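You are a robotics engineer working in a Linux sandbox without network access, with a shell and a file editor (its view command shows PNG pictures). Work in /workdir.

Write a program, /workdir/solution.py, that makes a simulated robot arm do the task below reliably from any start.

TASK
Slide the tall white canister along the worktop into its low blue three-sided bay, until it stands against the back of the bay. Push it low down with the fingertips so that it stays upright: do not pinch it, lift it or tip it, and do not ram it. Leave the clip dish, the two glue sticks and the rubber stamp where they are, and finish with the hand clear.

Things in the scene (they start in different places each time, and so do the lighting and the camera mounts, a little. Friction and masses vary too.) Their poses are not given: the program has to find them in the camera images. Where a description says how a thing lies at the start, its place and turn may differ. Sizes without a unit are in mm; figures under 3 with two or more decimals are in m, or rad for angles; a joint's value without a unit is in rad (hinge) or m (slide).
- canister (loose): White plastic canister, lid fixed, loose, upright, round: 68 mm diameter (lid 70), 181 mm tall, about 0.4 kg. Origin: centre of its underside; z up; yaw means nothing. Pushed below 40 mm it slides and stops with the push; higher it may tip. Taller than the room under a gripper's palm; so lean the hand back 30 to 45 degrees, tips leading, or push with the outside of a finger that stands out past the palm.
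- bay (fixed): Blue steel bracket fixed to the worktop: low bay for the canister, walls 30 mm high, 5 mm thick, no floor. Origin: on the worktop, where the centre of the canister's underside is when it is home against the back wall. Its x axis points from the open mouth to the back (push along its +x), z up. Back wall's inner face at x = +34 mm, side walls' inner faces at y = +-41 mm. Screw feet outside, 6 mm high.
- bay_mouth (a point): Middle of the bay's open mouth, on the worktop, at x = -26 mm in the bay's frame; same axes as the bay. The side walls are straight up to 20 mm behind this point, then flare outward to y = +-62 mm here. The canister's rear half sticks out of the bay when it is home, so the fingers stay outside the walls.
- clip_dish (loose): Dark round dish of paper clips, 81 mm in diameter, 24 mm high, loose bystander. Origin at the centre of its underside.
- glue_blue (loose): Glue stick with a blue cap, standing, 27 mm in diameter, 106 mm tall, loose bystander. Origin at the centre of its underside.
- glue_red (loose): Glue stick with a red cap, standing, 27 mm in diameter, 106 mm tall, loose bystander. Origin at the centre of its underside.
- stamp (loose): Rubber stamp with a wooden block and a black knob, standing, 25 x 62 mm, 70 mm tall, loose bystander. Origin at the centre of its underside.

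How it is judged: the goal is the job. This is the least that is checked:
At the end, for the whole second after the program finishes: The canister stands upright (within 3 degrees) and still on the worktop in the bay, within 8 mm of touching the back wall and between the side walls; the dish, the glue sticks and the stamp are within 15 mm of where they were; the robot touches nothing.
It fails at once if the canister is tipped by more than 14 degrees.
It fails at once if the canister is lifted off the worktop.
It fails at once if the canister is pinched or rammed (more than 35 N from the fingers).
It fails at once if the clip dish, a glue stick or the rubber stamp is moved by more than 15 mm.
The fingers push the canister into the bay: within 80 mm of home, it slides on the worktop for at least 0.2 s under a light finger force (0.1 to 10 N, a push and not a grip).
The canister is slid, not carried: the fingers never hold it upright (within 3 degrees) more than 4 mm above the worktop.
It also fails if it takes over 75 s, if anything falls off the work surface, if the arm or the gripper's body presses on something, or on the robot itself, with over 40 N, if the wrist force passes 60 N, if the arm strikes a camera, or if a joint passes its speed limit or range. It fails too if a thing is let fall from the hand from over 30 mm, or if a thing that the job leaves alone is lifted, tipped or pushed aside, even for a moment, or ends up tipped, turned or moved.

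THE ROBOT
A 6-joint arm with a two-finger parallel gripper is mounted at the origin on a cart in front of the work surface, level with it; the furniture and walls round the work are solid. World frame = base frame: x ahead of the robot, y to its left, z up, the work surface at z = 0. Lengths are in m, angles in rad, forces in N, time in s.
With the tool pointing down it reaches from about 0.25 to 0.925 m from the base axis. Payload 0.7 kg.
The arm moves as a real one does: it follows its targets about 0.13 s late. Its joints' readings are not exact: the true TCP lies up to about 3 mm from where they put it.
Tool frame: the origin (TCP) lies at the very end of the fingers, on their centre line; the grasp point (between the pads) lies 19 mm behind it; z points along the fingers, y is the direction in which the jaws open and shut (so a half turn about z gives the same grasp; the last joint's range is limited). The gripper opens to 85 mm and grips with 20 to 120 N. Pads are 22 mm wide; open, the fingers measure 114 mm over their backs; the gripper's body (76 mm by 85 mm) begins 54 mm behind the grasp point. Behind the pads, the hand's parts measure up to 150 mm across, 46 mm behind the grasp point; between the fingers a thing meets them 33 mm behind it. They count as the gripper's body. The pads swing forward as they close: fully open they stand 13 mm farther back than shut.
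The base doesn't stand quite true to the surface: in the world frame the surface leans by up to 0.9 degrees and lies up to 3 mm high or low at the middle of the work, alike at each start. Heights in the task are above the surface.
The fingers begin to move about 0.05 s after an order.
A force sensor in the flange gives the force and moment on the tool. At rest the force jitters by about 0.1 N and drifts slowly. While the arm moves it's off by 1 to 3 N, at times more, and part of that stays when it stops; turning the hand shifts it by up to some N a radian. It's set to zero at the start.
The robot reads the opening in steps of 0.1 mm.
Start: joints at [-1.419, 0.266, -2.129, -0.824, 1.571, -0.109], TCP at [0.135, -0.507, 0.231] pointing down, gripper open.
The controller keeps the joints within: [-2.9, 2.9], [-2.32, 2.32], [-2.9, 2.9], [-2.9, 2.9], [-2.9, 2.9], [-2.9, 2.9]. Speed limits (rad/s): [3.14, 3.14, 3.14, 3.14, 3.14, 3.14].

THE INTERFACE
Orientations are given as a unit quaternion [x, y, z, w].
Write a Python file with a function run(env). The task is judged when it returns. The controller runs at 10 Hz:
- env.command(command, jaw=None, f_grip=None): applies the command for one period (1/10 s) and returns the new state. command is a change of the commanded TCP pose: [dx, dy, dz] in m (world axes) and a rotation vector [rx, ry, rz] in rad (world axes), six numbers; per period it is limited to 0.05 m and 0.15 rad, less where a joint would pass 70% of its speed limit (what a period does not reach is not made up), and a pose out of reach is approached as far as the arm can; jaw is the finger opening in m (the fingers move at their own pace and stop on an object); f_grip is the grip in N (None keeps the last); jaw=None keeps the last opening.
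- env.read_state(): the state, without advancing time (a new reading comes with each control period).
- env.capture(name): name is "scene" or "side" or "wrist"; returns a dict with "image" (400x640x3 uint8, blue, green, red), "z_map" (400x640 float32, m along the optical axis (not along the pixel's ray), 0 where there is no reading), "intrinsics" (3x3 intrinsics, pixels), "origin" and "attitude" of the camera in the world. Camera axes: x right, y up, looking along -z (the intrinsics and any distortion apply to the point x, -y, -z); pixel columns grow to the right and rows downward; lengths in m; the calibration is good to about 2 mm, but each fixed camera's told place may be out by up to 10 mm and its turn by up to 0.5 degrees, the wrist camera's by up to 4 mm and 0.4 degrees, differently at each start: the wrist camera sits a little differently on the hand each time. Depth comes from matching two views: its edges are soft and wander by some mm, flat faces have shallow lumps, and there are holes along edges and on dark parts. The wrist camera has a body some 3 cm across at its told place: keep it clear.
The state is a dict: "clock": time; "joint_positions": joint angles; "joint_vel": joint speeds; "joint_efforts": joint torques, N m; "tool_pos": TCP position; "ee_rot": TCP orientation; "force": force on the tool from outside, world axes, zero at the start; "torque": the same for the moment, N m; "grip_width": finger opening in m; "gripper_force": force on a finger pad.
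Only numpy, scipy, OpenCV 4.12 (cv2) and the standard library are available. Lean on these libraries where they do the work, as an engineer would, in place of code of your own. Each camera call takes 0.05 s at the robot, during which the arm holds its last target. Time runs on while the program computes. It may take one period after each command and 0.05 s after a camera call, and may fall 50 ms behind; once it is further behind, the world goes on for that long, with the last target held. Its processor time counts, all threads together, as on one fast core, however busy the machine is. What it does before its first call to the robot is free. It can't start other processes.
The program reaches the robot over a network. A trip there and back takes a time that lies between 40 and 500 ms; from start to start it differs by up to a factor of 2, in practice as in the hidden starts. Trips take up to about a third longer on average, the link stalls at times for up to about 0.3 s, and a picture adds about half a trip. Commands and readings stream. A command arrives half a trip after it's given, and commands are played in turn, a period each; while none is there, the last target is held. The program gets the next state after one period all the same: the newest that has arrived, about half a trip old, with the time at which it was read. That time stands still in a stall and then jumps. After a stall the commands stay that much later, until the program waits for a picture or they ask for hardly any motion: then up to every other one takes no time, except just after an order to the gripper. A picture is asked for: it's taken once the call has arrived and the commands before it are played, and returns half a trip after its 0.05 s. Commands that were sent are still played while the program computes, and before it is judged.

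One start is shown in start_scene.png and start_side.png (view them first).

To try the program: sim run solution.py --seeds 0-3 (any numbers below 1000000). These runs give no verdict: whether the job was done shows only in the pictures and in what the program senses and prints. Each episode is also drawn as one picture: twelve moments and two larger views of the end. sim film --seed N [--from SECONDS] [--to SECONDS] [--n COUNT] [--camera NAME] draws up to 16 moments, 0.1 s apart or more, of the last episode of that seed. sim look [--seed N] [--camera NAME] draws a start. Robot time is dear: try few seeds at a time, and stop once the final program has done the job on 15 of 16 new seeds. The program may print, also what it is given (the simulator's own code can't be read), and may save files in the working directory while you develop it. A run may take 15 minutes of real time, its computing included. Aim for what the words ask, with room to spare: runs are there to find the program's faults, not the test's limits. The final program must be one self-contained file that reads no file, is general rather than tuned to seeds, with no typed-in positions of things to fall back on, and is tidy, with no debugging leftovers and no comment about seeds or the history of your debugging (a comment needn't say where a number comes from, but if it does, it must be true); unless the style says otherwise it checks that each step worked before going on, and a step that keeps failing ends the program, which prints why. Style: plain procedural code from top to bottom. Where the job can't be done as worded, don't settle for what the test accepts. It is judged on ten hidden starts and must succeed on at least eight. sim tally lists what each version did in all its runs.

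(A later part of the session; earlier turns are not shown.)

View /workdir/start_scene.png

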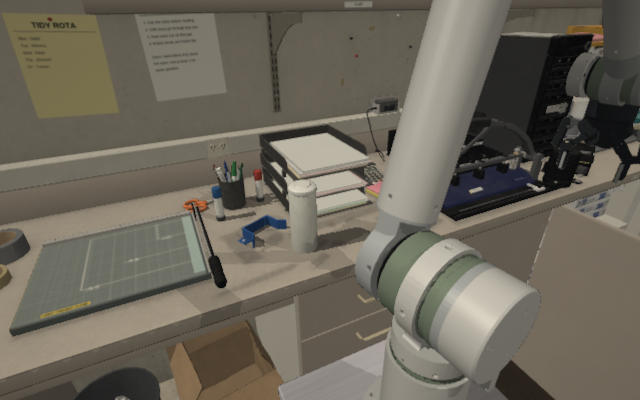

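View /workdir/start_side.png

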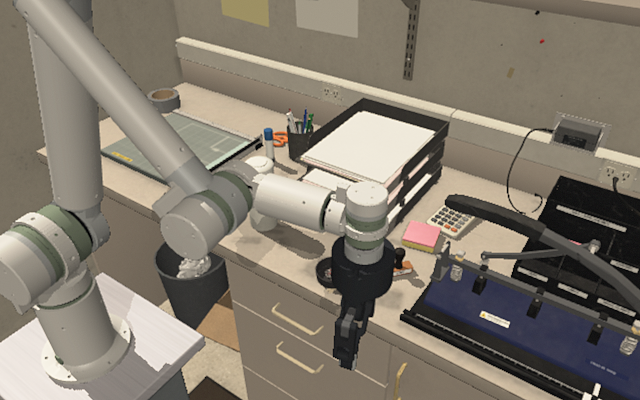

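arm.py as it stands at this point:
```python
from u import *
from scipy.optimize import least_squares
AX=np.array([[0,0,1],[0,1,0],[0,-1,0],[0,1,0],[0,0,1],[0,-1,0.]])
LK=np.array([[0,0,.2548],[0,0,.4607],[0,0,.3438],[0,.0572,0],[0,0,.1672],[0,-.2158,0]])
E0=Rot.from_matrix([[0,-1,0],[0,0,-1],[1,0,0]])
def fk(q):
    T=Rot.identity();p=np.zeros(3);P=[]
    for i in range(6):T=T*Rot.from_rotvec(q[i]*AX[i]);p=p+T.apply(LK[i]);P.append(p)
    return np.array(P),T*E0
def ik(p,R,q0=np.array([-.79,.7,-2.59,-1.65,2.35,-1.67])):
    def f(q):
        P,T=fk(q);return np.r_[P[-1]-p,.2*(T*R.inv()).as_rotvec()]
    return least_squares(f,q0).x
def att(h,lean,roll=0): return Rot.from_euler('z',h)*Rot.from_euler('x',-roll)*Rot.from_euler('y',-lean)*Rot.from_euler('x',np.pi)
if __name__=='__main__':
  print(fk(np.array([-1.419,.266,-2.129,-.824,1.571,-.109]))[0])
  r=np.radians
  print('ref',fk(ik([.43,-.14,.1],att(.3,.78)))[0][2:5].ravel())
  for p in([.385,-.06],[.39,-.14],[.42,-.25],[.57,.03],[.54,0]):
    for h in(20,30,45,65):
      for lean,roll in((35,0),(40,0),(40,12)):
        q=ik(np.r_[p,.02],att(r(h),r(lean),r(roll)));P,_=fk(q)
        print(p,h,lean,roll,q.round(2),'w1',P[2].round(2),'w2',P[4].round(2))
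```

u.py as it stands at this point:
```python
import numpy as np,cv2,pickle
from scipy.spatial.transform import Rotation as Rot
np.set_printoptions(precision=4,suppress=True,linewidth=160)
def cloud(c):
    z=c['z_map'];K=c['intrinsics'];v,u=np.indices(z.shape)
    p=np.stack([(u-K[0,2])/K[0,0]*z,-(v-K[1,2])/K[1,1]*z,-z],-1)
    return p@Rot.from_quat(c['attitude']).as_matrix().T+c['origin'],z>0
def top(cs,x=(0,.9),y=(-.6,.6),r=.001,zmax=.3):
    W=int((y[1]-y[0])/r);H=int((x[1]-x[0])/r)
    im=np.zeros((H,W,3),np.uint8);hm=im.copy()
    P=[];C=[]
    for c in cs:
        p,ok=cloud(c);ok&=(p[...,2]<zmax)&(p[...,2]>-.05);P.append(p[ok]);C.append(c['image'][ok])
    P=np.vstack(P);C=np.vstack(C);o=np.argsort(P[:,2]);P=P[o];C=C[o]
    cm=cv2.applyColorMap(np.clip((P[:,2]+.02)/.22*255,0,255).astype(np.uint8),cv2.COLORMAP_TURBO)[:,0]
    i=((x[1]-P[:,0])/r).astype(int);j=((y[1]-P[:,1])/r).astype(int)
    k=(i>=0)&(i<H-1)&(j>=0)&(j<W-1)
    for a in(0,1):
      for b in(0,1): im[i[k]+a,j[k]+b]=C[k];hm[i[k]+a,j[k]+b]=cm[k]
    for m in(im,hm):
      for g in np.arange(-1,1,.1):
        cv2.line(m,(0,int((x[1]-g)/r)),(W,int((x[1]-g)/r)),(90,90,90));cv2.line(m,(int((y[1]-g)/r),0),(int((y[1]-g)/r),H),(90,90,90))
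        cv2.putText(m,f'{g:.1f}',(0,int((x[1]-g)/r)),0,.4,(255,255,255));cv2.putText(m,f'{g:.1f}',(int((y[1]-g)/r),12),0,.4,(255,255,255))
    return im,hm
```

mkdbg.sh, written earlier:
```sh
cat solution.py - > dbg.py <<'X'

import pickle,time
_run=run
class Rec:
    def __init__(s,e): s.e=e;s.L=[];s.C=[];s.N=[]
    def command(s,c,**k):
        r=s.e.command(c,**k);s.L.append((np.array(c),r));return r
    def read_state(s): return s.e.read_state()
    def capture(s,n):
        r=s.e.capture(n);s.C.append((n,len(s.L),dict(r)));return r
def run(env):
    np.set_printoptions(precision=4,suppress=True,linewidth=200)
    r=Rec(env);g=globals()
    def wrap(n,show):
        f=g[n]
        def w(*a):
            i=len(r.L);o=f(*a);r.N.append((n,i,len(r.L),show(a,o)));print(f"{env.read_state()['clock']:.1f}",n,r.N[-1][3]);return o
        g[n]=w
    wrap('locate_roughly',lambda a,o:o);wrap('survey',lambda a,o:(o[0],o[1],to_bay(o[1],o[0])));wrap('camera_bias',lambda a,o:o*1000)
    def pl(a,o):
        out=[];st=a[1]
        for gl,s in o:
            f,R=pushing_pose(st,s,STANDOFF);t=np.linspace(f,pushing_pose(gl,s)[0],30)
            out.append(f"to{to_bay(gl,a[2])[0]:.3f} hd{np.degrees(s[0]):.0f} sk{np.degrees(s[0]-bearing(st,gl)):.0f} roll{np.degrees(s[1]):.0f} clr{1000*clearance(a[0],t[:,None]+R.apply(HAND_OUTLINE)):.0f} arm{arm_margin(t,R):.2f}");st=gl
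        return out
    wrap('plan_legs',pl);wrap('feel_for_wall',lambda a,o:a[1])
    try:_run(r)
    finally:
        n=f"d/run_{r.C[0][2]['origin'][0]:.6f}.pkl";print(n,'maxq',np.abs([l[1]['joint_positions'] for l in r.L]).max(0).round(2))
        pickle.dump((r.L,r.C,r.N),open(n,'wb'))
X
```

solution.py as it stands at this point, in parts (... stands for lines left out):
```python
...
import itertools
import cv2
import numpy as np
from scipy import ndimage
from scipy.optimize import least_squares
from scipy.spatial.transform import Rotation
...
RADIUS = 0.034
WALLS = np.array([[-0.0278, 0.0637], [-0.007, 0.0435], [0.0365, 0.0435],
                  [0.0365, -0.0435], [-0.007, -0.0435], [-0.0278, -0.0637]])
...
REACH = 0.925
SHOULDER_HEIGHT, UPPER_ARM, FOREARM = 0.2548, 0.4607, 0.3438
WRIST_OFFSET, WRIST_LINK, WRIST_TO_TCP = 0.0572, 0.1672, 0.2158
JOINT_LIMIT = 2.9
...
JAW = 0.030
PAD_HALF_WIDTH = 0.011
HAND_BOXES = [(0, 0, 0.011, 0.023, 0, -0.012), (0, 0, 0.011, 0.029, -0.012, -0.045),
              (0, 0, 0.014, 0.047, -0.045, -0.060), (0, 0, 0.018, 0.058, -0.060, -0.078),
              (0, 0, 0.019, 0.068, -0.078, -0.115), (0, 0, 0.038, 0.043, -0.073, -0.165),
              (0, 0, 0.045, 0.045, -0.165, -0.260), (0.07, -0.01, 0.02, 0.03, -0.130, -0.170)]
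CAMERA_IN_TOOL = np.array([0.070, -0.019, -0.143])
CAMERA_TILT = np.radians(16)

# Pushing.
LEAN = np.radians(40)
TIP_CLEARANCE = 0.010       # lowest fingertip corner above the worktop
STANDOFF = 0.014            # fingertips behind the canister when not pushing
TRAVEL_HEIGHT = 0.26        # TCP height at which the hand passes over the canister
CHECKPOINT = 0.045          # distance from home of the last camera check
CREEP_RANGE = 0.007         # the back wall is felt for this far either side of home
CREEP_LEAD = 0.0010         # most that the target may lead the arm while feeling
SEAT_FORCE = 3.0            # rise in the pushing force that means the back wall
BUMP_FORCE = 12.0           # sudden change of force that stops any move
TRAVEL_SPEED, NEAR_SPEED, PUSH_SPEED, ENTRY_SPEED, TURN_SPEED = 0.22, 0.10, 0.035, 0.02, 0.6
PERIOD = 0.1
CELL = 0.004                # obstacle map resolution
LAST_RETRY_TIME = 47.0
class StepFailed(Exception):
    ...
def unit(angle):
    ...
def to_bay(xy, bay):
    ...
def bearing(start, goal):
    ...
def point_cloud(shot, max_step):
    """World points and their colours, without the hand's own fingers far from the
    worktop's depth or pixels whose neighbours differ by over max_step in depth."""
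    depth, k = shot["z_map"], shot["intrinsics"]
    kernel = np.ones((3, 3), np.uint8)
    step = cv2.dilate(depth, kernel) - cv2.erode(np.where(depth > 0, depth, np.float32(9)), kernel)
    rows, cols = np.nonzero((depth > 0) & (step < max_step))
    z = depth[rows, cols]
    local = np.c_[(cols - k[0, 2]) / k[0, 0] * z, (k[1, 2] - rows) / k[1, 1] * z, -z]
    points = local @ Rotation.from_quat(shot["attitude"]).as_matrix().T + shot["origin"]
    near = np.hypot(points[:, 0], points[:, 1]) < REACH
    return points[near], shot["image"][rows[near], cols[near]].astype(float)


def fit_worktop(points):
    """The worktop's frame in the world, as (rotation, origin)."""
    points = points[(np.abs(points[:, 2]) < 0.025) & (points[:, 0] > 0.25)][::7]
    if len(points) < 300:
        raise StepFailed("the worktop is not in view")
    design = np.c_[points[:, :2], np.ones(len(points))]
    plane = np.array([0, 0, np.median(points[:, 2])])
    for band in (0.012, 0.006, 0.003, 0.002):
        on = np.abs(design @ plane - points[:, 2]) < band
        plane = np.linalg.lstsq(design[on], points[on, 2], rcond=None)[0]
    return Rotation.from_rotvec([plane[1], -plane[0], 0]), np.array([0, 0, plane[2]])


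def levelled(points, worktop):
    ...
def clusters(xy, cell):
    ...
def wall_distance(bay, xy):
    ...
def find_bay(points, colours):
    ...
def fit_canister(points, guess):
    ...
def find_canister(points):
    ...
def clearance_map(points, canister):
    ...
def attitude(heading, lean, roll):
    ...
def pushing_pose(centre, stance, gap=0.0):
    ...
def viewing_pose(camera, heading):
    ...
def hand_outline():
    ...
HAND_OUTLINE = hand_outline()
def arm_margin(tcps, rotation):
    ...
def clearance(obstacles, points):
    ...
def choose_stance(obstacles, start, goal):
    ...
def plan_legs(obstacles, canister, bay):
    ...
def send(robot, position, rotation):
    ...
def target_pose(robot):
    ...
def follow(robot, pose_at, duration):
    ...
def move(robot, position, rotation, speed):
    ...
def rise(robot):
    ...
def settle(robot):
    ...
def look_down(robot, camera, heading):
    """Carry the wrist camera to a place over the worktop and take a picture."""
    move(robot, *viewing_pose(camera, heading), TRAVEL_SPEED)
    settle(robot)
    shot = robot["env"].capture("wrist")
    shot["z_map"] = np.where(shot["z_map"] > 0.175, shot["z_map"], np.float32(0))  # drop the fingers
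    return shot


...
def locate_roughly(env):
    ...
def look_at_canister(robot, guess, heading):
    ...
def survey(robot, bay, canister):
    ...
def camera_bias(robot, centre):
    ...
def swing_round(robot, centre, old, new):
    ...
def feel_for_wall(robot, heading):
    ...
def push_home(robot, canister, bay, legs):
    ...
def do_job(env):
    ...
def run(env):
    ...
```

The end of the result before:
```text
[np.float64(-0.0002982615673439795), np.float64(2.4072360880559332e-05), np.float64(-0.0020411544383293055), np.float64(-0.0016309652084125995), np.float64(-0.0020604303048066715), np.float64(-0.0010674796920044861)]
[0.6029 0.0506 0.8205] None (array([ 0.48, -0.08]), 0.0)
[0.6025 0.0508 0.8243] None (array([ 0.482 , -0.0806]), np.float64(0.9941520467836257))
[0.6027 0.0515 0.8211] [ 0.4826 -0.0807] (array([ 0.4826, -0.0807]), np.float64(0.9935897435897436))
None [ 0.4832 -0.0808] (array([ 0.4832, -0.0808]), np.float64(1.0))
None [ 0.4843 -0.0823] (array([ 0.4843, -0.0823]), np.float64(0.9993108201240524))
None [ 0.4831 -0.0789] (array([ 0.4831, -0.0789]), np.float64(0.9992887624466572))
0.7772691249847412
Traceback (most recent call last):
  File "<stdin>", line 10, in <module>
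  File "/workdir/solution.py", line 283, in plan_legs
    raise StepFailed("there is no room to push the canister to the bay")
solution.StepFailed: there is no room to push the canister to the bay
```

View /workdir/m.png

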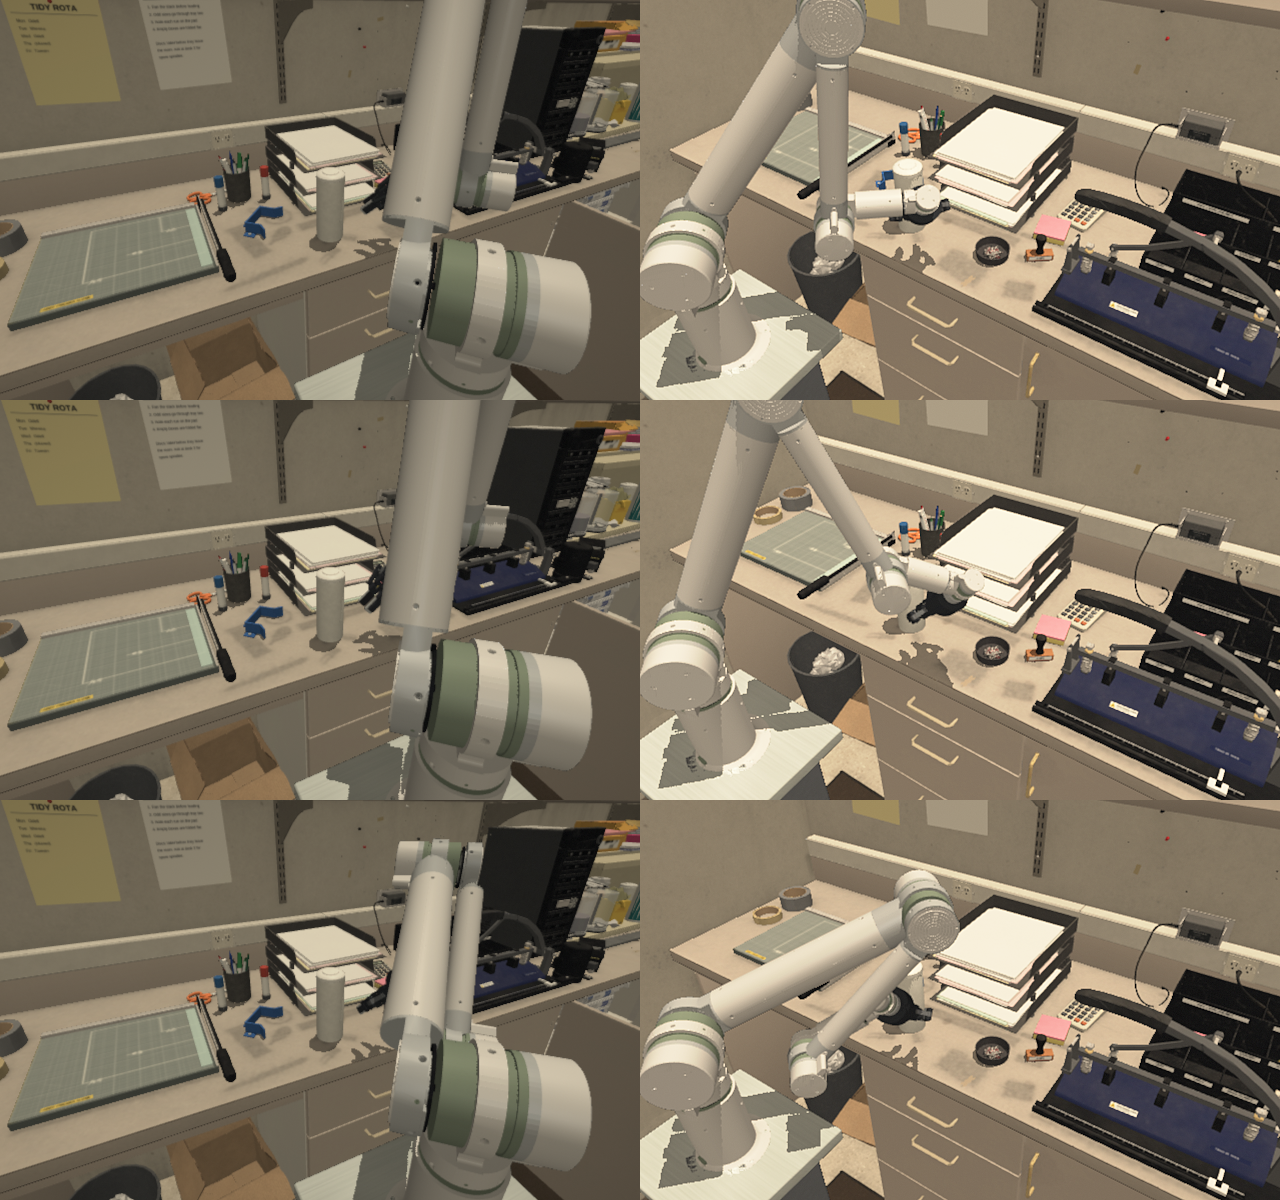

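```bash
cd /workdir; cat > t.py <<'E'
from arm import *
import solution as S,time
L,C=pickle.load(open('d/p1.pkl','rb'))
cl=[S.point_cloud(c['wrist'],.03) for c in C];w=S.fit_worktop(cl[1][0])
sh=[dict(c['wrist']) for c in C[:2]]
for s in sh:s['z_map']=np.where(s['z_map']>.175,s['z_map'],np.float32(0))
t=time.time();can=np.array([.4832,-.081]);ob=S.clearance_map(S.levelled(np.vstack([S.point_cloud(s,.012)[0] for s in sh]),w),can);print(time.time()-t)
cv2.imwrite('m.png',cv2.resize(np.hstack([np.clip(ob[0][::-1,::-1,k]*4000,0,255) for k in(2,20)]).astype('u1'),None,fx=4,fy=4,interpolation=0))
legs=S.plan_legs(ob,can,np.array([.603,.051,.82]));print(legs,time.time()-t)
for g,s in legs:
    p,R=S.pushing_pose(g,s);q=ik(p,R);print(p,q,fk(q)[0][2],S.arm_margin(p[None],R),S.clearance(ob,p+R.apply(S.HAND_OUTLINE)))
E
python3 t.py
```

View /workdir/m.png

```text
0.8263251781463623
Traceback (most recent call last):
  File "/workdir/t.py", line 9, in <module>
    legs=S.plan_legs(ob,can,np.array([.603,.051,.82]));print(legs,time.time()-t)
  File "/workdir/solution.py", line 283, in plan_legs
    raise StepFailed("there is no room to push the canister to the bay")
solution.StepFailed: there is no room to push the canister to the bay
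```

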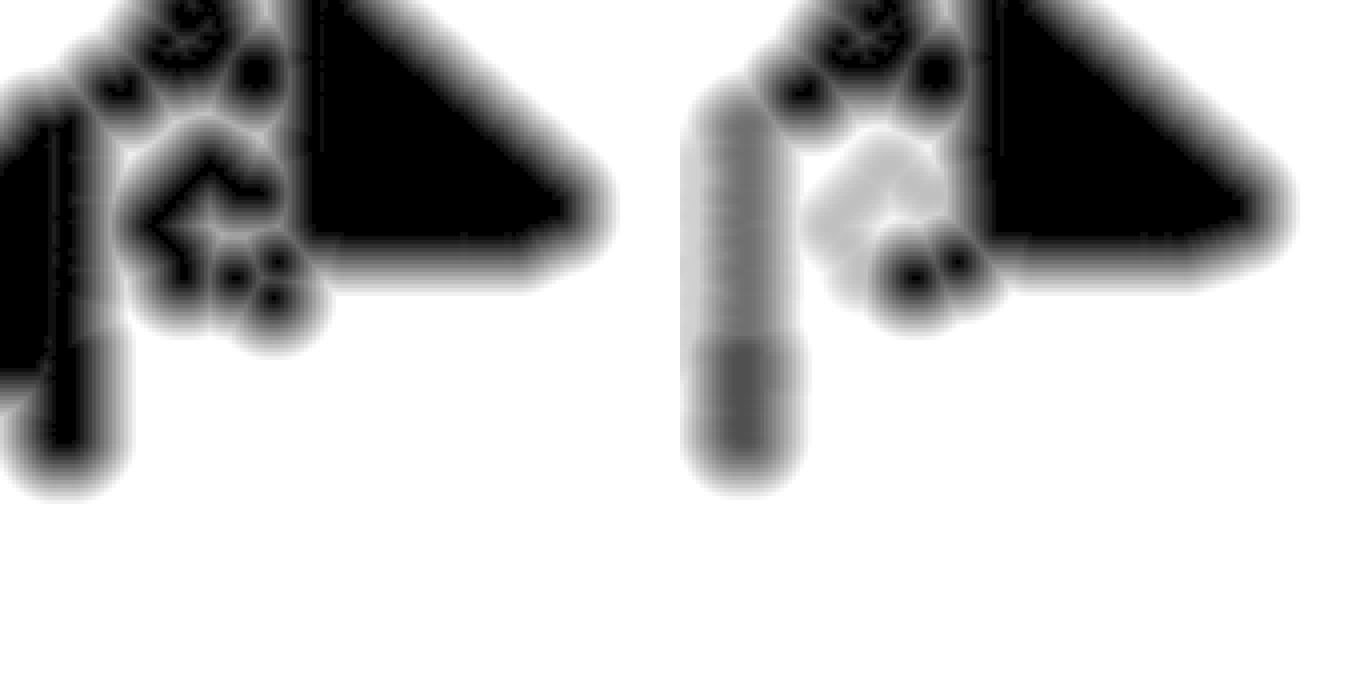

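```bash
cd /workdir; python3 - <<'E'
s=open('solution.py').read()
s=s.replace('''    """World points and their colours, without the hand's own fingers far from the
    worktop's depth or pixels whose neighbours differ by over max_step in depth."""''','''    """World points within reach and their colours, without the smeared pixels along
    edges: those whose neighbours differ in depth by over max_step."""''')
s=s.replace('''    shot = robot["env"].capture("wrist")
    shot["z_map"] = np.where(shot["z_map"] > 0.175, shot["z_map"], np.float32(0))  # drop the fingers
    return shot
''','''    return without_fingers(robot["env"].capture("wrist"))
''')
s=s.replace('''def fit_worktop(''','''def without_fingers(shot):
    """A wrist picture from high up, with no depth on or right beside the fingers."""
    depth = shot["z_map"]
    fingers = cv2.morphologyEx(((depth > 0) & (depth < FINGER_DEPTH)).astype(np.uint8),
                               cv2.MORPH_OPEN, np.ones((3, 3), np.uint8))
    hidden = (cv2.dilate(fingers, np.ones((15, 15), np.uint8)) > 0) | (depth < FINGER_DEPTH)
    return {**shot, "z_map": np.where(hidden, np.float32(0), depth)}


def fit_worktop(''',1)
s=s.replace('''CAMERA_TILT = np.radians(16)
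''','''CAMERA_TILT = np.radians(16)
FINGER_DEPTH = 0.175        # the fingers are nearer than this to the wrist camera
''')
s=s.replace('''>= 4
''','''>= 3
    patches = ndimage.label(solid[..., 0], np.ones((3, 3)))[0]
    solid[np.bincount(patches.ravel())[patches] < 6] = False  # specks of depth noise
''')
open('solution.py','w').write(s)
E
sed -i 's/^for s in sh.*/sh=[S.without_fingers(s) for s in sh]/' t.py; python3 t.py; python3 - <<'E'
from u import *
import glob,solution as S
for f in sorted(glob.glob('d/sc_*')):
    p,c=S.point_cloud(pickle.load(open(f,'rb')),.06);p=S.levelled(p,S.fit_worktop(p));print(S.find_bay(p,c),S.find_canister(p))
E
```

```text
0.796004056930542
[(array([ 0.5518, -0.0038]), array([0.8438, 0.    ])), (array([0.603, 0.051]), array([0.7153, 0.1047]))] 1.2381887435913086
[ 0.526  -0.0329  0.0171] [-0.4312  1.0989 -2.4043 -2.1722  2.233  -1.1922] [ 0.2623 -0.1207  0.1427] 2.066415638326941 0.03408354970411325
[0.5741 0.0249 0.0194] [-0.2397  1.1939 -2.2916 -2.4351  2.0697 -0.8577] [ 0.3035 -0.0742  0.1007] 1.0174866874412036 0.016283677103867567
[0.6088 0.0883 0.5857] [ 0.4934 -0.0855]
[0.6096 0.0552 0.8297] [ 0.4936 -0.078 ]
[0.6303 0.0699 0.4796] [ 0.4412 -0.1047]
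[0.6239 0.0561 0.4373] [ 0.4525 -0.1115]
[0.6217 0.0687 0.5549] [ 0.4906 -0.1737]
[0.6061 0.052  0.6757] [ 0.489  -0.1208]
[0.6274 0.0504 0.5277] [ 0.4613 -0.0107]
[0.6144 0.0457 0.4109] [ 0.4822 -0.091 ]
[0.5965 0.0944 0.4463] [ 0.451  -0.0147]
[0.6178 0.1131 0.7562] [ 0.44   -0.0526]
[0.5669 0.0878 0.7668] [ 0.5075 -0.105 ]
[0.6057 0.0493 0.4369] [ 0.4558 -0.0675]
[0.6016 0.0586 0.4543] [ 0.4547 -0.1899]
[0.5972 0.0458 0.4959] [ 0.4675 -0.0772]
```

```bash
cd /workdir; sh mkdbg.sh; sim run dbg.py --seeds 1; cat > f.py <<'E'
from u import *
import sys
L,C,N=pickle.load(open(sys.argv[1],'rb'))
n=[x for x in N if x[0]=='feel_for_wall'][0];h=n[3];a=np.array([np.cos(h),np.sin(h),0]);b=np.array([-a[1],a[0],0])
cum=np.cumsum([l[0][:3] for l in L],0)+L[0][1]['tool_pos'];p0=cum[n[1]];f0=L[n[1]][1]['force']
for i in range(n[1]-int(sys.argv[2]),n[2]+14):
    s=L[i][1];f=s['force']-f0;print(i,f"{s['clock']:.2f} cmd {1000*(cum[i]-p0)@a:.2f} pos {1000*(s['tool_pos']-p0)@a:.2f} z {1000*s['tool_pos'][2]:.1f} F {-f@a:.1f} {f@b:.1f} {f[2]:.1f} g {s['gripper_force']:.1f} {s['grip_width']:.4f}",'*' if i in n[1:3] else '')
E
```

```text
seed 1: ran (33.06 s, 0.53 s of it while the program computed)
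  peaks (forces smoothed over 0.04 s; joint_speed as a share of its limit): {'wrist_N': 6.96, 'joint_speed': 0.36}
  printed:
    0.4 locate_roughly (array([0.6096, 0.0552, 0.8297]), array([ 0.4936, -0.078 ]))
    7.4 survey (array([0.6027, 0.0508, 0.8192]), array([ 0.4833, -0.078 ]), array([-0.1757, -0.0007]))
    7.5 plan_legs ['to-0.075 hd47 sk0 roll0 clr37 arm1.90', 'to0.000 hd41 sk-6 roll6 clr18 arm1.02']
    16.3 camera_bias [-5.3475 -3.2343]
    20.2 camera_bias [-5.5775 -2.6373]
    27.5 feel_for_wall 0.8191988281855646
    Done: the canister stands 0.1 mm from the back wall and 0.0 mm off the bay's axis.
    d/run_-0.168081.pkl maxq [1.42 1.2  2.58 2.5  2.26 1.5 ]
seed 1 drawn, picture: /workdir/pics/film_17_1.png
1 run
```

```bash
cd /workdir; python3 f.py d/run_-0.168081.pkl 60
```

View /workdir/pics/film_17_1.png

```text
144 15.93 cmd -73.84 pos -74.08 z 21.0 F 1.7 -0.7 2.0 g 0.8 0.0300 
145 16.38 cmd -74.43 pos -74.07 z 21.0 F 1.8 -0.7 2.4 g 0.8 0.0300 
146 16.47 cmd -75.59 pos -74.07 z 21.0 F 1.7 -0.6 2.1 g 0.8 0.0300 
147 16.57 cmd -77.34 pos -74.07 z 21.0 F 1.6 -0.9 2.0 g 0.8 0.0300 
148 16.68 cmd -79.09 pos -74.07 z 21.0 F 2.0 -0.6 1.8 g 0.8 0.0300 
149 16.77 cmd -80.26 pos -74.07 z 21.0 F 1.8 -1.2 1.9 g 0.8 0.0300 
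150 16.88 cmd -80.84 pos -74.86 z 20.9 F -0.3 -0.9 0.4 g 0.0 0.0300 
151 16.98 cmd -80.84 pos -77.09 z 20.8 F -0.2 -1.1 0.8 g 0.0 0.0300 
152 17.07 cmd -80.84 pos -79.11 z 20.6 F -0.4 -1.4 0.4 g 0.0 0.0300 
153 17.18 cmd -80.84 pos -80.34 z 20.5 F -1.1 -1.0 0.3 g 0.0 0.0300 
154 17.27 cmd -80.83 pos -80.42 z 22.0 F -0.6 -1.0 1.4 g 0.0 0.0300 
155 17.38 cmd -80.81 pos -81.22 z 22.3 F -0.6 -1.5 -0.1 g 0.0 0.0300 
156 17.48 cmd -80.78 pos -82.39 z 22.3 F -1.2 -1.3 0.7 g 0.0 0.0300 
157 17.57 cmd -80.75 pos -83.43 z 22.5 F -0.8 -0.8 0.6 g 0.0 0.0300 
158 17.67 cmd -80.73 pos -83.73 z 22.8 F -0.7 -0.8 0.4 g 0.0 0.0300 
159 17.77 cmd -80.71 pos -83.74 z 22.9 F -0.7 -0.3 0.6 g 0.0 0.0300 
160 17.86 cmd -80.70 pos -83.70 z 23.0 F -1.9 -1.2 1.0 g 0.0 0.0300 
161 17.98 cmd -80.03 pos -83.61 z 23.2 F -0.7 -0.6 0.5 g 0.0 0.0300 
162 18.07 cmd -78.71 pos -82.91 z 23.3 F -1.5 -0.5 0.9 g 0.0 0.0300 
163 18.18 cmd -76.73 pos -81.98 z 23.4 F -0.7 -1.1 0.6 g 0.0 0.0300 
164 18.27 cmd -74.08 pos -80.92 z 23.3 F -1.0 -1.3 0.6 g 0.0 0.0300 
165 18.38 cmd -70.78 pos -79.65 z 23.2 F -0.6 -1.1 1.0 g 0.0 0.0300 
166 18.47 cmd -67.47 pos -78.00 z 23.1 F -0.3 -0.6 0.9 g 0.0 0.0300 
167 18.57 cmd -64.17 pos -74.91 z 23.1 F -0.3 -0.3 0.4 g 0.1 0.0300 
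168 18.68 cmd -60.86 pos -71.81 z 22.5 F 1.3 -1.6 2.5 g 1.0 0.0300 
169 18.75 cmd -57.56 pos -69.37 z 21.8 F 1.3 -1.4 2.9 g 0.9 0.0300 
170 18.87 cmd -54.25 pos -65.40 z 21.7 F 1.1 -0.9 2.2 g 0.8 0.0300 
171 18.98 cmd -50.94 pos -61.67 z 21.9 F 0.3 -0.5 -0.1 g 0.6 0.0300 
172 19.07 cmd -47.64 pos -58.23 z 22.3 F 0.9 -0.9 -1.2 g 0.6 0.0300 
173 19.16 cmd -44.33 pos -55.40 z 22.6 F 1.2 -0.4 -1.0 g 0.6 0.0300 
174 19.27 cmd -41.69 pos -51.49 z 22.9 F -0.1 -1.2 -1.2 g 0.6 0.0300 
175 19.37 cmd -39.70 pos -48.44 z 23.0 F 0.4 -1.1 -1.2 g 0.6 0.0300 
176 19.48 cmd -38.38 pos -44.94 z 23.1 F 0.4 -0.7 -1.0 g 0.6 0.0300 
177 19.57 cmd -37.72 pos -42.22 z 23.2 F 0.0 -0.6 -0.9 g 0.6 0.0300 
178 19.67 cmd -37.72 pos -40.32 z 23.2 F 0.8 0.0 -0.8 g 0.6 0.0300 
179 19.77 cmd -37.72 pos -38.81 z 23.2 F 0.6 -0.9 -1.4 g 0.6 0.0300 
180 19.86 cmd -37.72 pos -38.17 z 23.2 F 0.5 -0.7 -1.1 g 0.6 0.0300 
181 20.29 cmd -37.32 pos -37.95 z 23.2 F 0.5 -0.3 -1.1 g 0.6 0.0300 
182 20.40 cmd -36.53 pos -37.95 z 23.2 F 1.0 -0.6 -1.0 g 0.6 0.0300 
183 20.50 cmd -35.34 pos -37.95 z 23.2 F 0.6 -0.4 -1.0 g 0.6 0.0300 
184 20.59 cmd -33.75 pos -37.54 z 23.1 F 1.1 -0.9 -0.3 g 0.6 0.0300 
185 20.69 cmd -31.76 pos -36.67 z 23.1 F 1.3 -0.9 -0.1 g 0.6 0.0300 
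186 20.79 cmd -29.78 pos -35.45 z 23.2 F 0.6 -0.4 -0.2 g 0.6 0.0300 
187 20.89 cmd -27.79 pos -33.84 z 23.2 F 1.3 -0.8 -1.2 g 0.6 0.0300 
188 21.00 cmd -25.81 pos -31.76 z 23.2 F 0.1 -0.5 -0.7 g 0.6 0.0300 
189 21.10 cmd -23.82 pos -29.77 z 23.1 F 0.5 -0.9 -0.8 g 0.6 0.0300 
190 21.20 cmd -21.84 pos -27.79 z 23.1 F -0.1 -0.7 -1.4 g 0.6 0.0300 
191 21.30 cmd -19.85 pos -25.82 z 23.1 F 0.1 -0.5 -0.7 g 0.6 0.0300 
192 21.40 cmd -17.87 pos -23.84 z 23.1 F 0.6 -0.5 -0.6 g 0.6 0.0300 
193 21.49 cmd -15.88 pos -22.18 z 23.1 F 0.6 -0.2 -0.9 g 0.6 0.0300 
194 21.58 cmd -13.90 pos -20.52 z 23.1 F 0.3 -0.7 -0.6 g 0.6 0.0300 
195 21.69 cmd -11.91 pos -18.41 z 23.1 F 0.3 -0.2 -0.2 g 0.6 0.0300 
196 21.80 cmd -9.93 pos -16.25 z 23.1 F -0.1 -0.6 -0.2 g 0.6 0.0300 
197 21.90 cmd -7.94 pos -14.26 z 23.0 F 0.7 -0.3 -0.2 g 0.6 0.0300 
198 22.00 cmd -5.96 pos -12.28 z 23.0 F 0.7 -0.6 -0.9 g 0.6 0.0300 
199 22.10 cmd -3.97 pos -10.29 z 23.0 F -0.0 -0.5 -0.4 g 0.6 0.0300 
200 22.20 cmd -2.38 pos -8.31 z 23.0 F 0.6 -0.7 -0.3 g 0.6 0.0300 
201 22.29 cmd -1.19 pos -6.49 z 23.0 F 0.3 -0.8 -0.2 g 0.6 0.0300 
202 22.39 cmd -0.40 pos -4.54 z 23.0 F 0.1 -0.6 -0.4 g 0.6 0.0300 
203 22.49 cmd 0.00 pos -2.89 z 23.0 F 0.5 -0.7 0.1 g 0.6 0.0300 
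204 22.60 cmd 0.00 pos -1.54 z 23.0 F 0.0 0.0 0.0 g 0.6 0.0300 *
205 22.70 cmd 0.00 pos -0.72 z 23.0 F 0.6 -0.5 -0.4 g 0.6 0.0300 
206 22.80 cmd 0.00 pos -0.30 z 23.0 F 0.1 -0.2 -0.4 g 0.6 0.0300 
207 22.90 cmd 0.00 pos -0.21 z 23.0 F -0.0 -0.5 -0.2 g 0.6 0.0300 
208 23.00 cmd 0.30 pos -0.21 z 23.0 F 0.3 -0.4 -0.2 g 0.6 0.0300 
209 23.10 cmd 0.60 pos -0.21 z 23.0 F 0.2 -0.4 -0.2 g 0.6 0.0300 
210 23.20 cmd 0.79 pos -0.20 z 23.0 F -0.1 -0.1 -0.2 g 0.6 0.0300 
211 23.30 cmd 0.80 pos -0.03 z 22.9 F 0.0 -0.3 -0.0 g 0.7 0.0300 
212 23.40 cmd 0.96 pos 0.34 z 22.9 F 0.3 -0.8 -0.1 g 0.6 0.0300 
213 23.50 cmd 1.26 pos 0.55 z 22.9 F 0.3 -0.3 0.1 g 0.6 0.0300 
214 23.60 cmd 1.55 pos 0.63 z 22.9 F 0.2 -0.7 0.2 g 0.7 0.0300 
215 23.69 cmd 1.63 pos 0.75 z 22.9 F 0.0 -0.6 0.1 g 0.7 0.0300 
216 23.80 cmd 1.75 pos 1.05 z 23.0 F 0.1 -0.6 -0.4 g 0.6 0.0300 
217 23.89 cmd 2.05 pos 1.31 z 23.0 F -0.0 -0.9 -0.6 g 0.6 0.0300 
218 23.98 cmd 2.30 pos 1.44 z 23.0 F -0.0 -1.0 -0.8 g 0.6 0.0300 
219 24.10 cmd 2.43 pos 1.60 z 23.0 F 0.6 -0.7 -0.6 g 0.6 0.0300 
220 24.20 cmd 2.59 pos 1.84 z 23.0 F 0.2 -0.6 -0.3 g 0.6 0.0300 
221 24.30 cmd 2.83 pos 2.08 z 23.0 F 0.1 -0.8 -0.1 g 0.6 0.0300 
222 24.40 cmd 3.07 pos 2.24 z 23.0 F 0.0 -0.6 -0.6 g 0.6 0.0300 
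223 24.49 cmd 3.24 pos 2.39 z 22.9 F -0.1 -0.6 -0.6 g 0.6 0.0300 
224 24.59 cmd 3.38 pos 2.60 z 22.9 F 0.4 -0.7 -0.7 g 0.6 0.0300 
225 24.70 cmd 3.59 pos 2.84 z 22.9 F 0.1 -0.3 -0.1 g 0.6 0.0300 
226 24.79 cmd 3.84 pos 3.01 z 22.9 F 0.1 -0.5 -0.1 g 0.7 0.0300 
227 24.90 cmd 4.00 pos 3.17 z 22.9 F 0.3 -0.4 -0.3 g 0.7 0.0300 
228 24.99 cmd 4.17 pos 3.35 z 22.8 F 0.1 -0.5 -0.2 g 0.7 0.0300 
229 25.09 cmd 4.35 pos 3.60 z 23.0 F -0.1 -1.1 -0.3 g 0.6 0.0300 
230 25.18 cmd 4.59 pos 3.78 z 23.0 F -0.0 -0.5 -0.7 g 0.6 0.0300 
231 25.28 cmd 4.78 pos 3.96 z 23.0 F -0.3 -0.9 -0.5 g 0.6 0.0300 
232 25.38 cmd 4.95 pos 4.14 z 23.0 F 0.0 -0.6 -0.6 g 0.6 0.0300 
233 25.49 cmd 5.13 pos 4.37 z 23.0 F 0.1 -0.6 -0.8 g 0.6 0.0300 
234 25.60 cmd 5.36 pos 4.58 z 23.0 F -0.1 -0.4 -0.3 g 0.6 0.0300 
235 25.70 cmd 5.57 pos 4.75 z 22.9 F -0.1 -0.8 -0.5 g 0.6 0.0300 
236 25.79 cmd 5.75 pos 4.92 z 22.9 F 0.0 -0.7 -0.6 g 0.6 0.0300 
237 25.88 cmd 5.91 pos 5.09 z 22.9 F -0.4 -0.5 -0.2 g 0.6 0.0300 
238 26.00 cmd 6.09 pos 5.35 z 22.9 F 0.0 -0.6 -0.1 g 0.6 0.0300 
239 26.10 cmd 6.35 pos 5.53 z 22.9 F 0.3 -0.8 -0.2 g 0.7 0.0300 
240 26.19 cmd 6.53 pos 5.68 z 22.8 F 0.4 -0.6 -0.3 g 0.7 0.0300 
241 26.30 cmd 6.68 pos 5.88 z 22.9 F 0.4 -0.7 -0.2 g 0.7 0.0300 
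242 26.39 cmd 6.87 pos 6.11 z 23.0 F 0.2 -0.7 -0.9 g 0.6 0.0300 
243 26.49 cmd 7.11 pos 6.32 z 23.0 F 0.2 -0.8 -1.2 g 0.6 0.0300 
244 26.60 cmd 7.32 pos 6.50 z 23.0 F 0.1 -0.6 -0.9 g 0.6 0.0300 
245 26.70 cmd 7.50 pos 6.69 z 23.0 F 0.3 -0.7 -0.8 g 0.6 0.0300 
246 26.80 cmd 7.68 pos 6.90 z 23.0 F 0.7 -0.8 -0.5 g 0.6 0.0300 
247 26.80 cmd 7.90 pos 6.90 z 23.0 F 0.7 -0.8 -0.5 g 0.6 0.0300 
248 27.00 cmd 7.90 pos 7.27 z 22.9 F 0.7 -1.1 -0.5 g 0.8 0.0300 
249 27.10 cmd 8.20 pos 7.35 z 22.9 F 1.5 -0.7 -0.6 g 1.1 0.0300 
250 27.18 cmd 8.34 pos 7.41 z 22.8 F 2.2 -0.5 -0.4 g 1.4 0.0300 
251 27.27 cmd 8.41 pos 7.47 z 22.8 F 2.3 -0.6 -0.3 g 1.6 0.0300 
252 27.39 cmd 8.47 pos 7.58 z 22.8 F 3.8 -0.0 0.1 g 2.2 0.0300 
253 27.49 cmd 8.57 pos 7.68 z 22.7 F 5.1 0.3 0.5 g 2.7 0.0300 
254 27.58 cmd 7.41 pos 7.71 z 22.7 F 5.6 0.2 0.9 g 2.9 0.0300 *
255 27.70 cmd 5.09 pos 7.73 z 22.7 F 5.9 0.2 0.9 g 3.1 0.0300 
256 27.80 cmd 1.61 pos 7.75 z 22.7 F 6.0 0.4 0.7 g 3.2 0.0300 
257 27.89 cmd -1.87 pos 7.75 z 22.7 F 6.1 0.4 1.4 g 3.2 0.0300 
258 28.00 cmd -4.19 pos 7.75 z 22.7 F 6.3 0.1 1.4 g 3.2 0.0300 
259 28.10 cmd -5.35 pos 6.98 z 23.3 F -1.4 -1.5 -0.2 g 0.3 0.0300 
260 28.19 cmd -5.32 pos 4.04 z 24.4 F -1.4 -0.3 0.2 g 0.0 0.0300 
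261 28.30 cmd -5.28 pos -0.32 z 24.9 F -1.2 -0.9 0.1 g 0.0 0.0300 
262 28.35 cmd -5.20 pos -1.87 z 25.1 F -1.3 -1.2 0.4 g 0.0 0.0300 
263 28.50 cmd -5.11 pos -4.91 z 25.2 F -1.4 -1.1 0.1 g 0.0 0.0300 
264 28.60 cmd -4.99 pos -5.57 z 30.3 F -0.6 -1.4 -0.3 g 0.0 0.0300 
265 28.68 cmd -4.86 pos -5.57 z 39.2 F -1.4 -0.1 -0.5 g 0.0 0.0300 
266 28.80 cmd -4.74 pos -5.38 z 56.8 F -1.9 -0.1 0.2 g 0.0 0.0300 
267 28.90 cmd -4.62 pos -5.20 z 76.1 F -0.9 -1.0 0.3 g 0.0 0.0300
```

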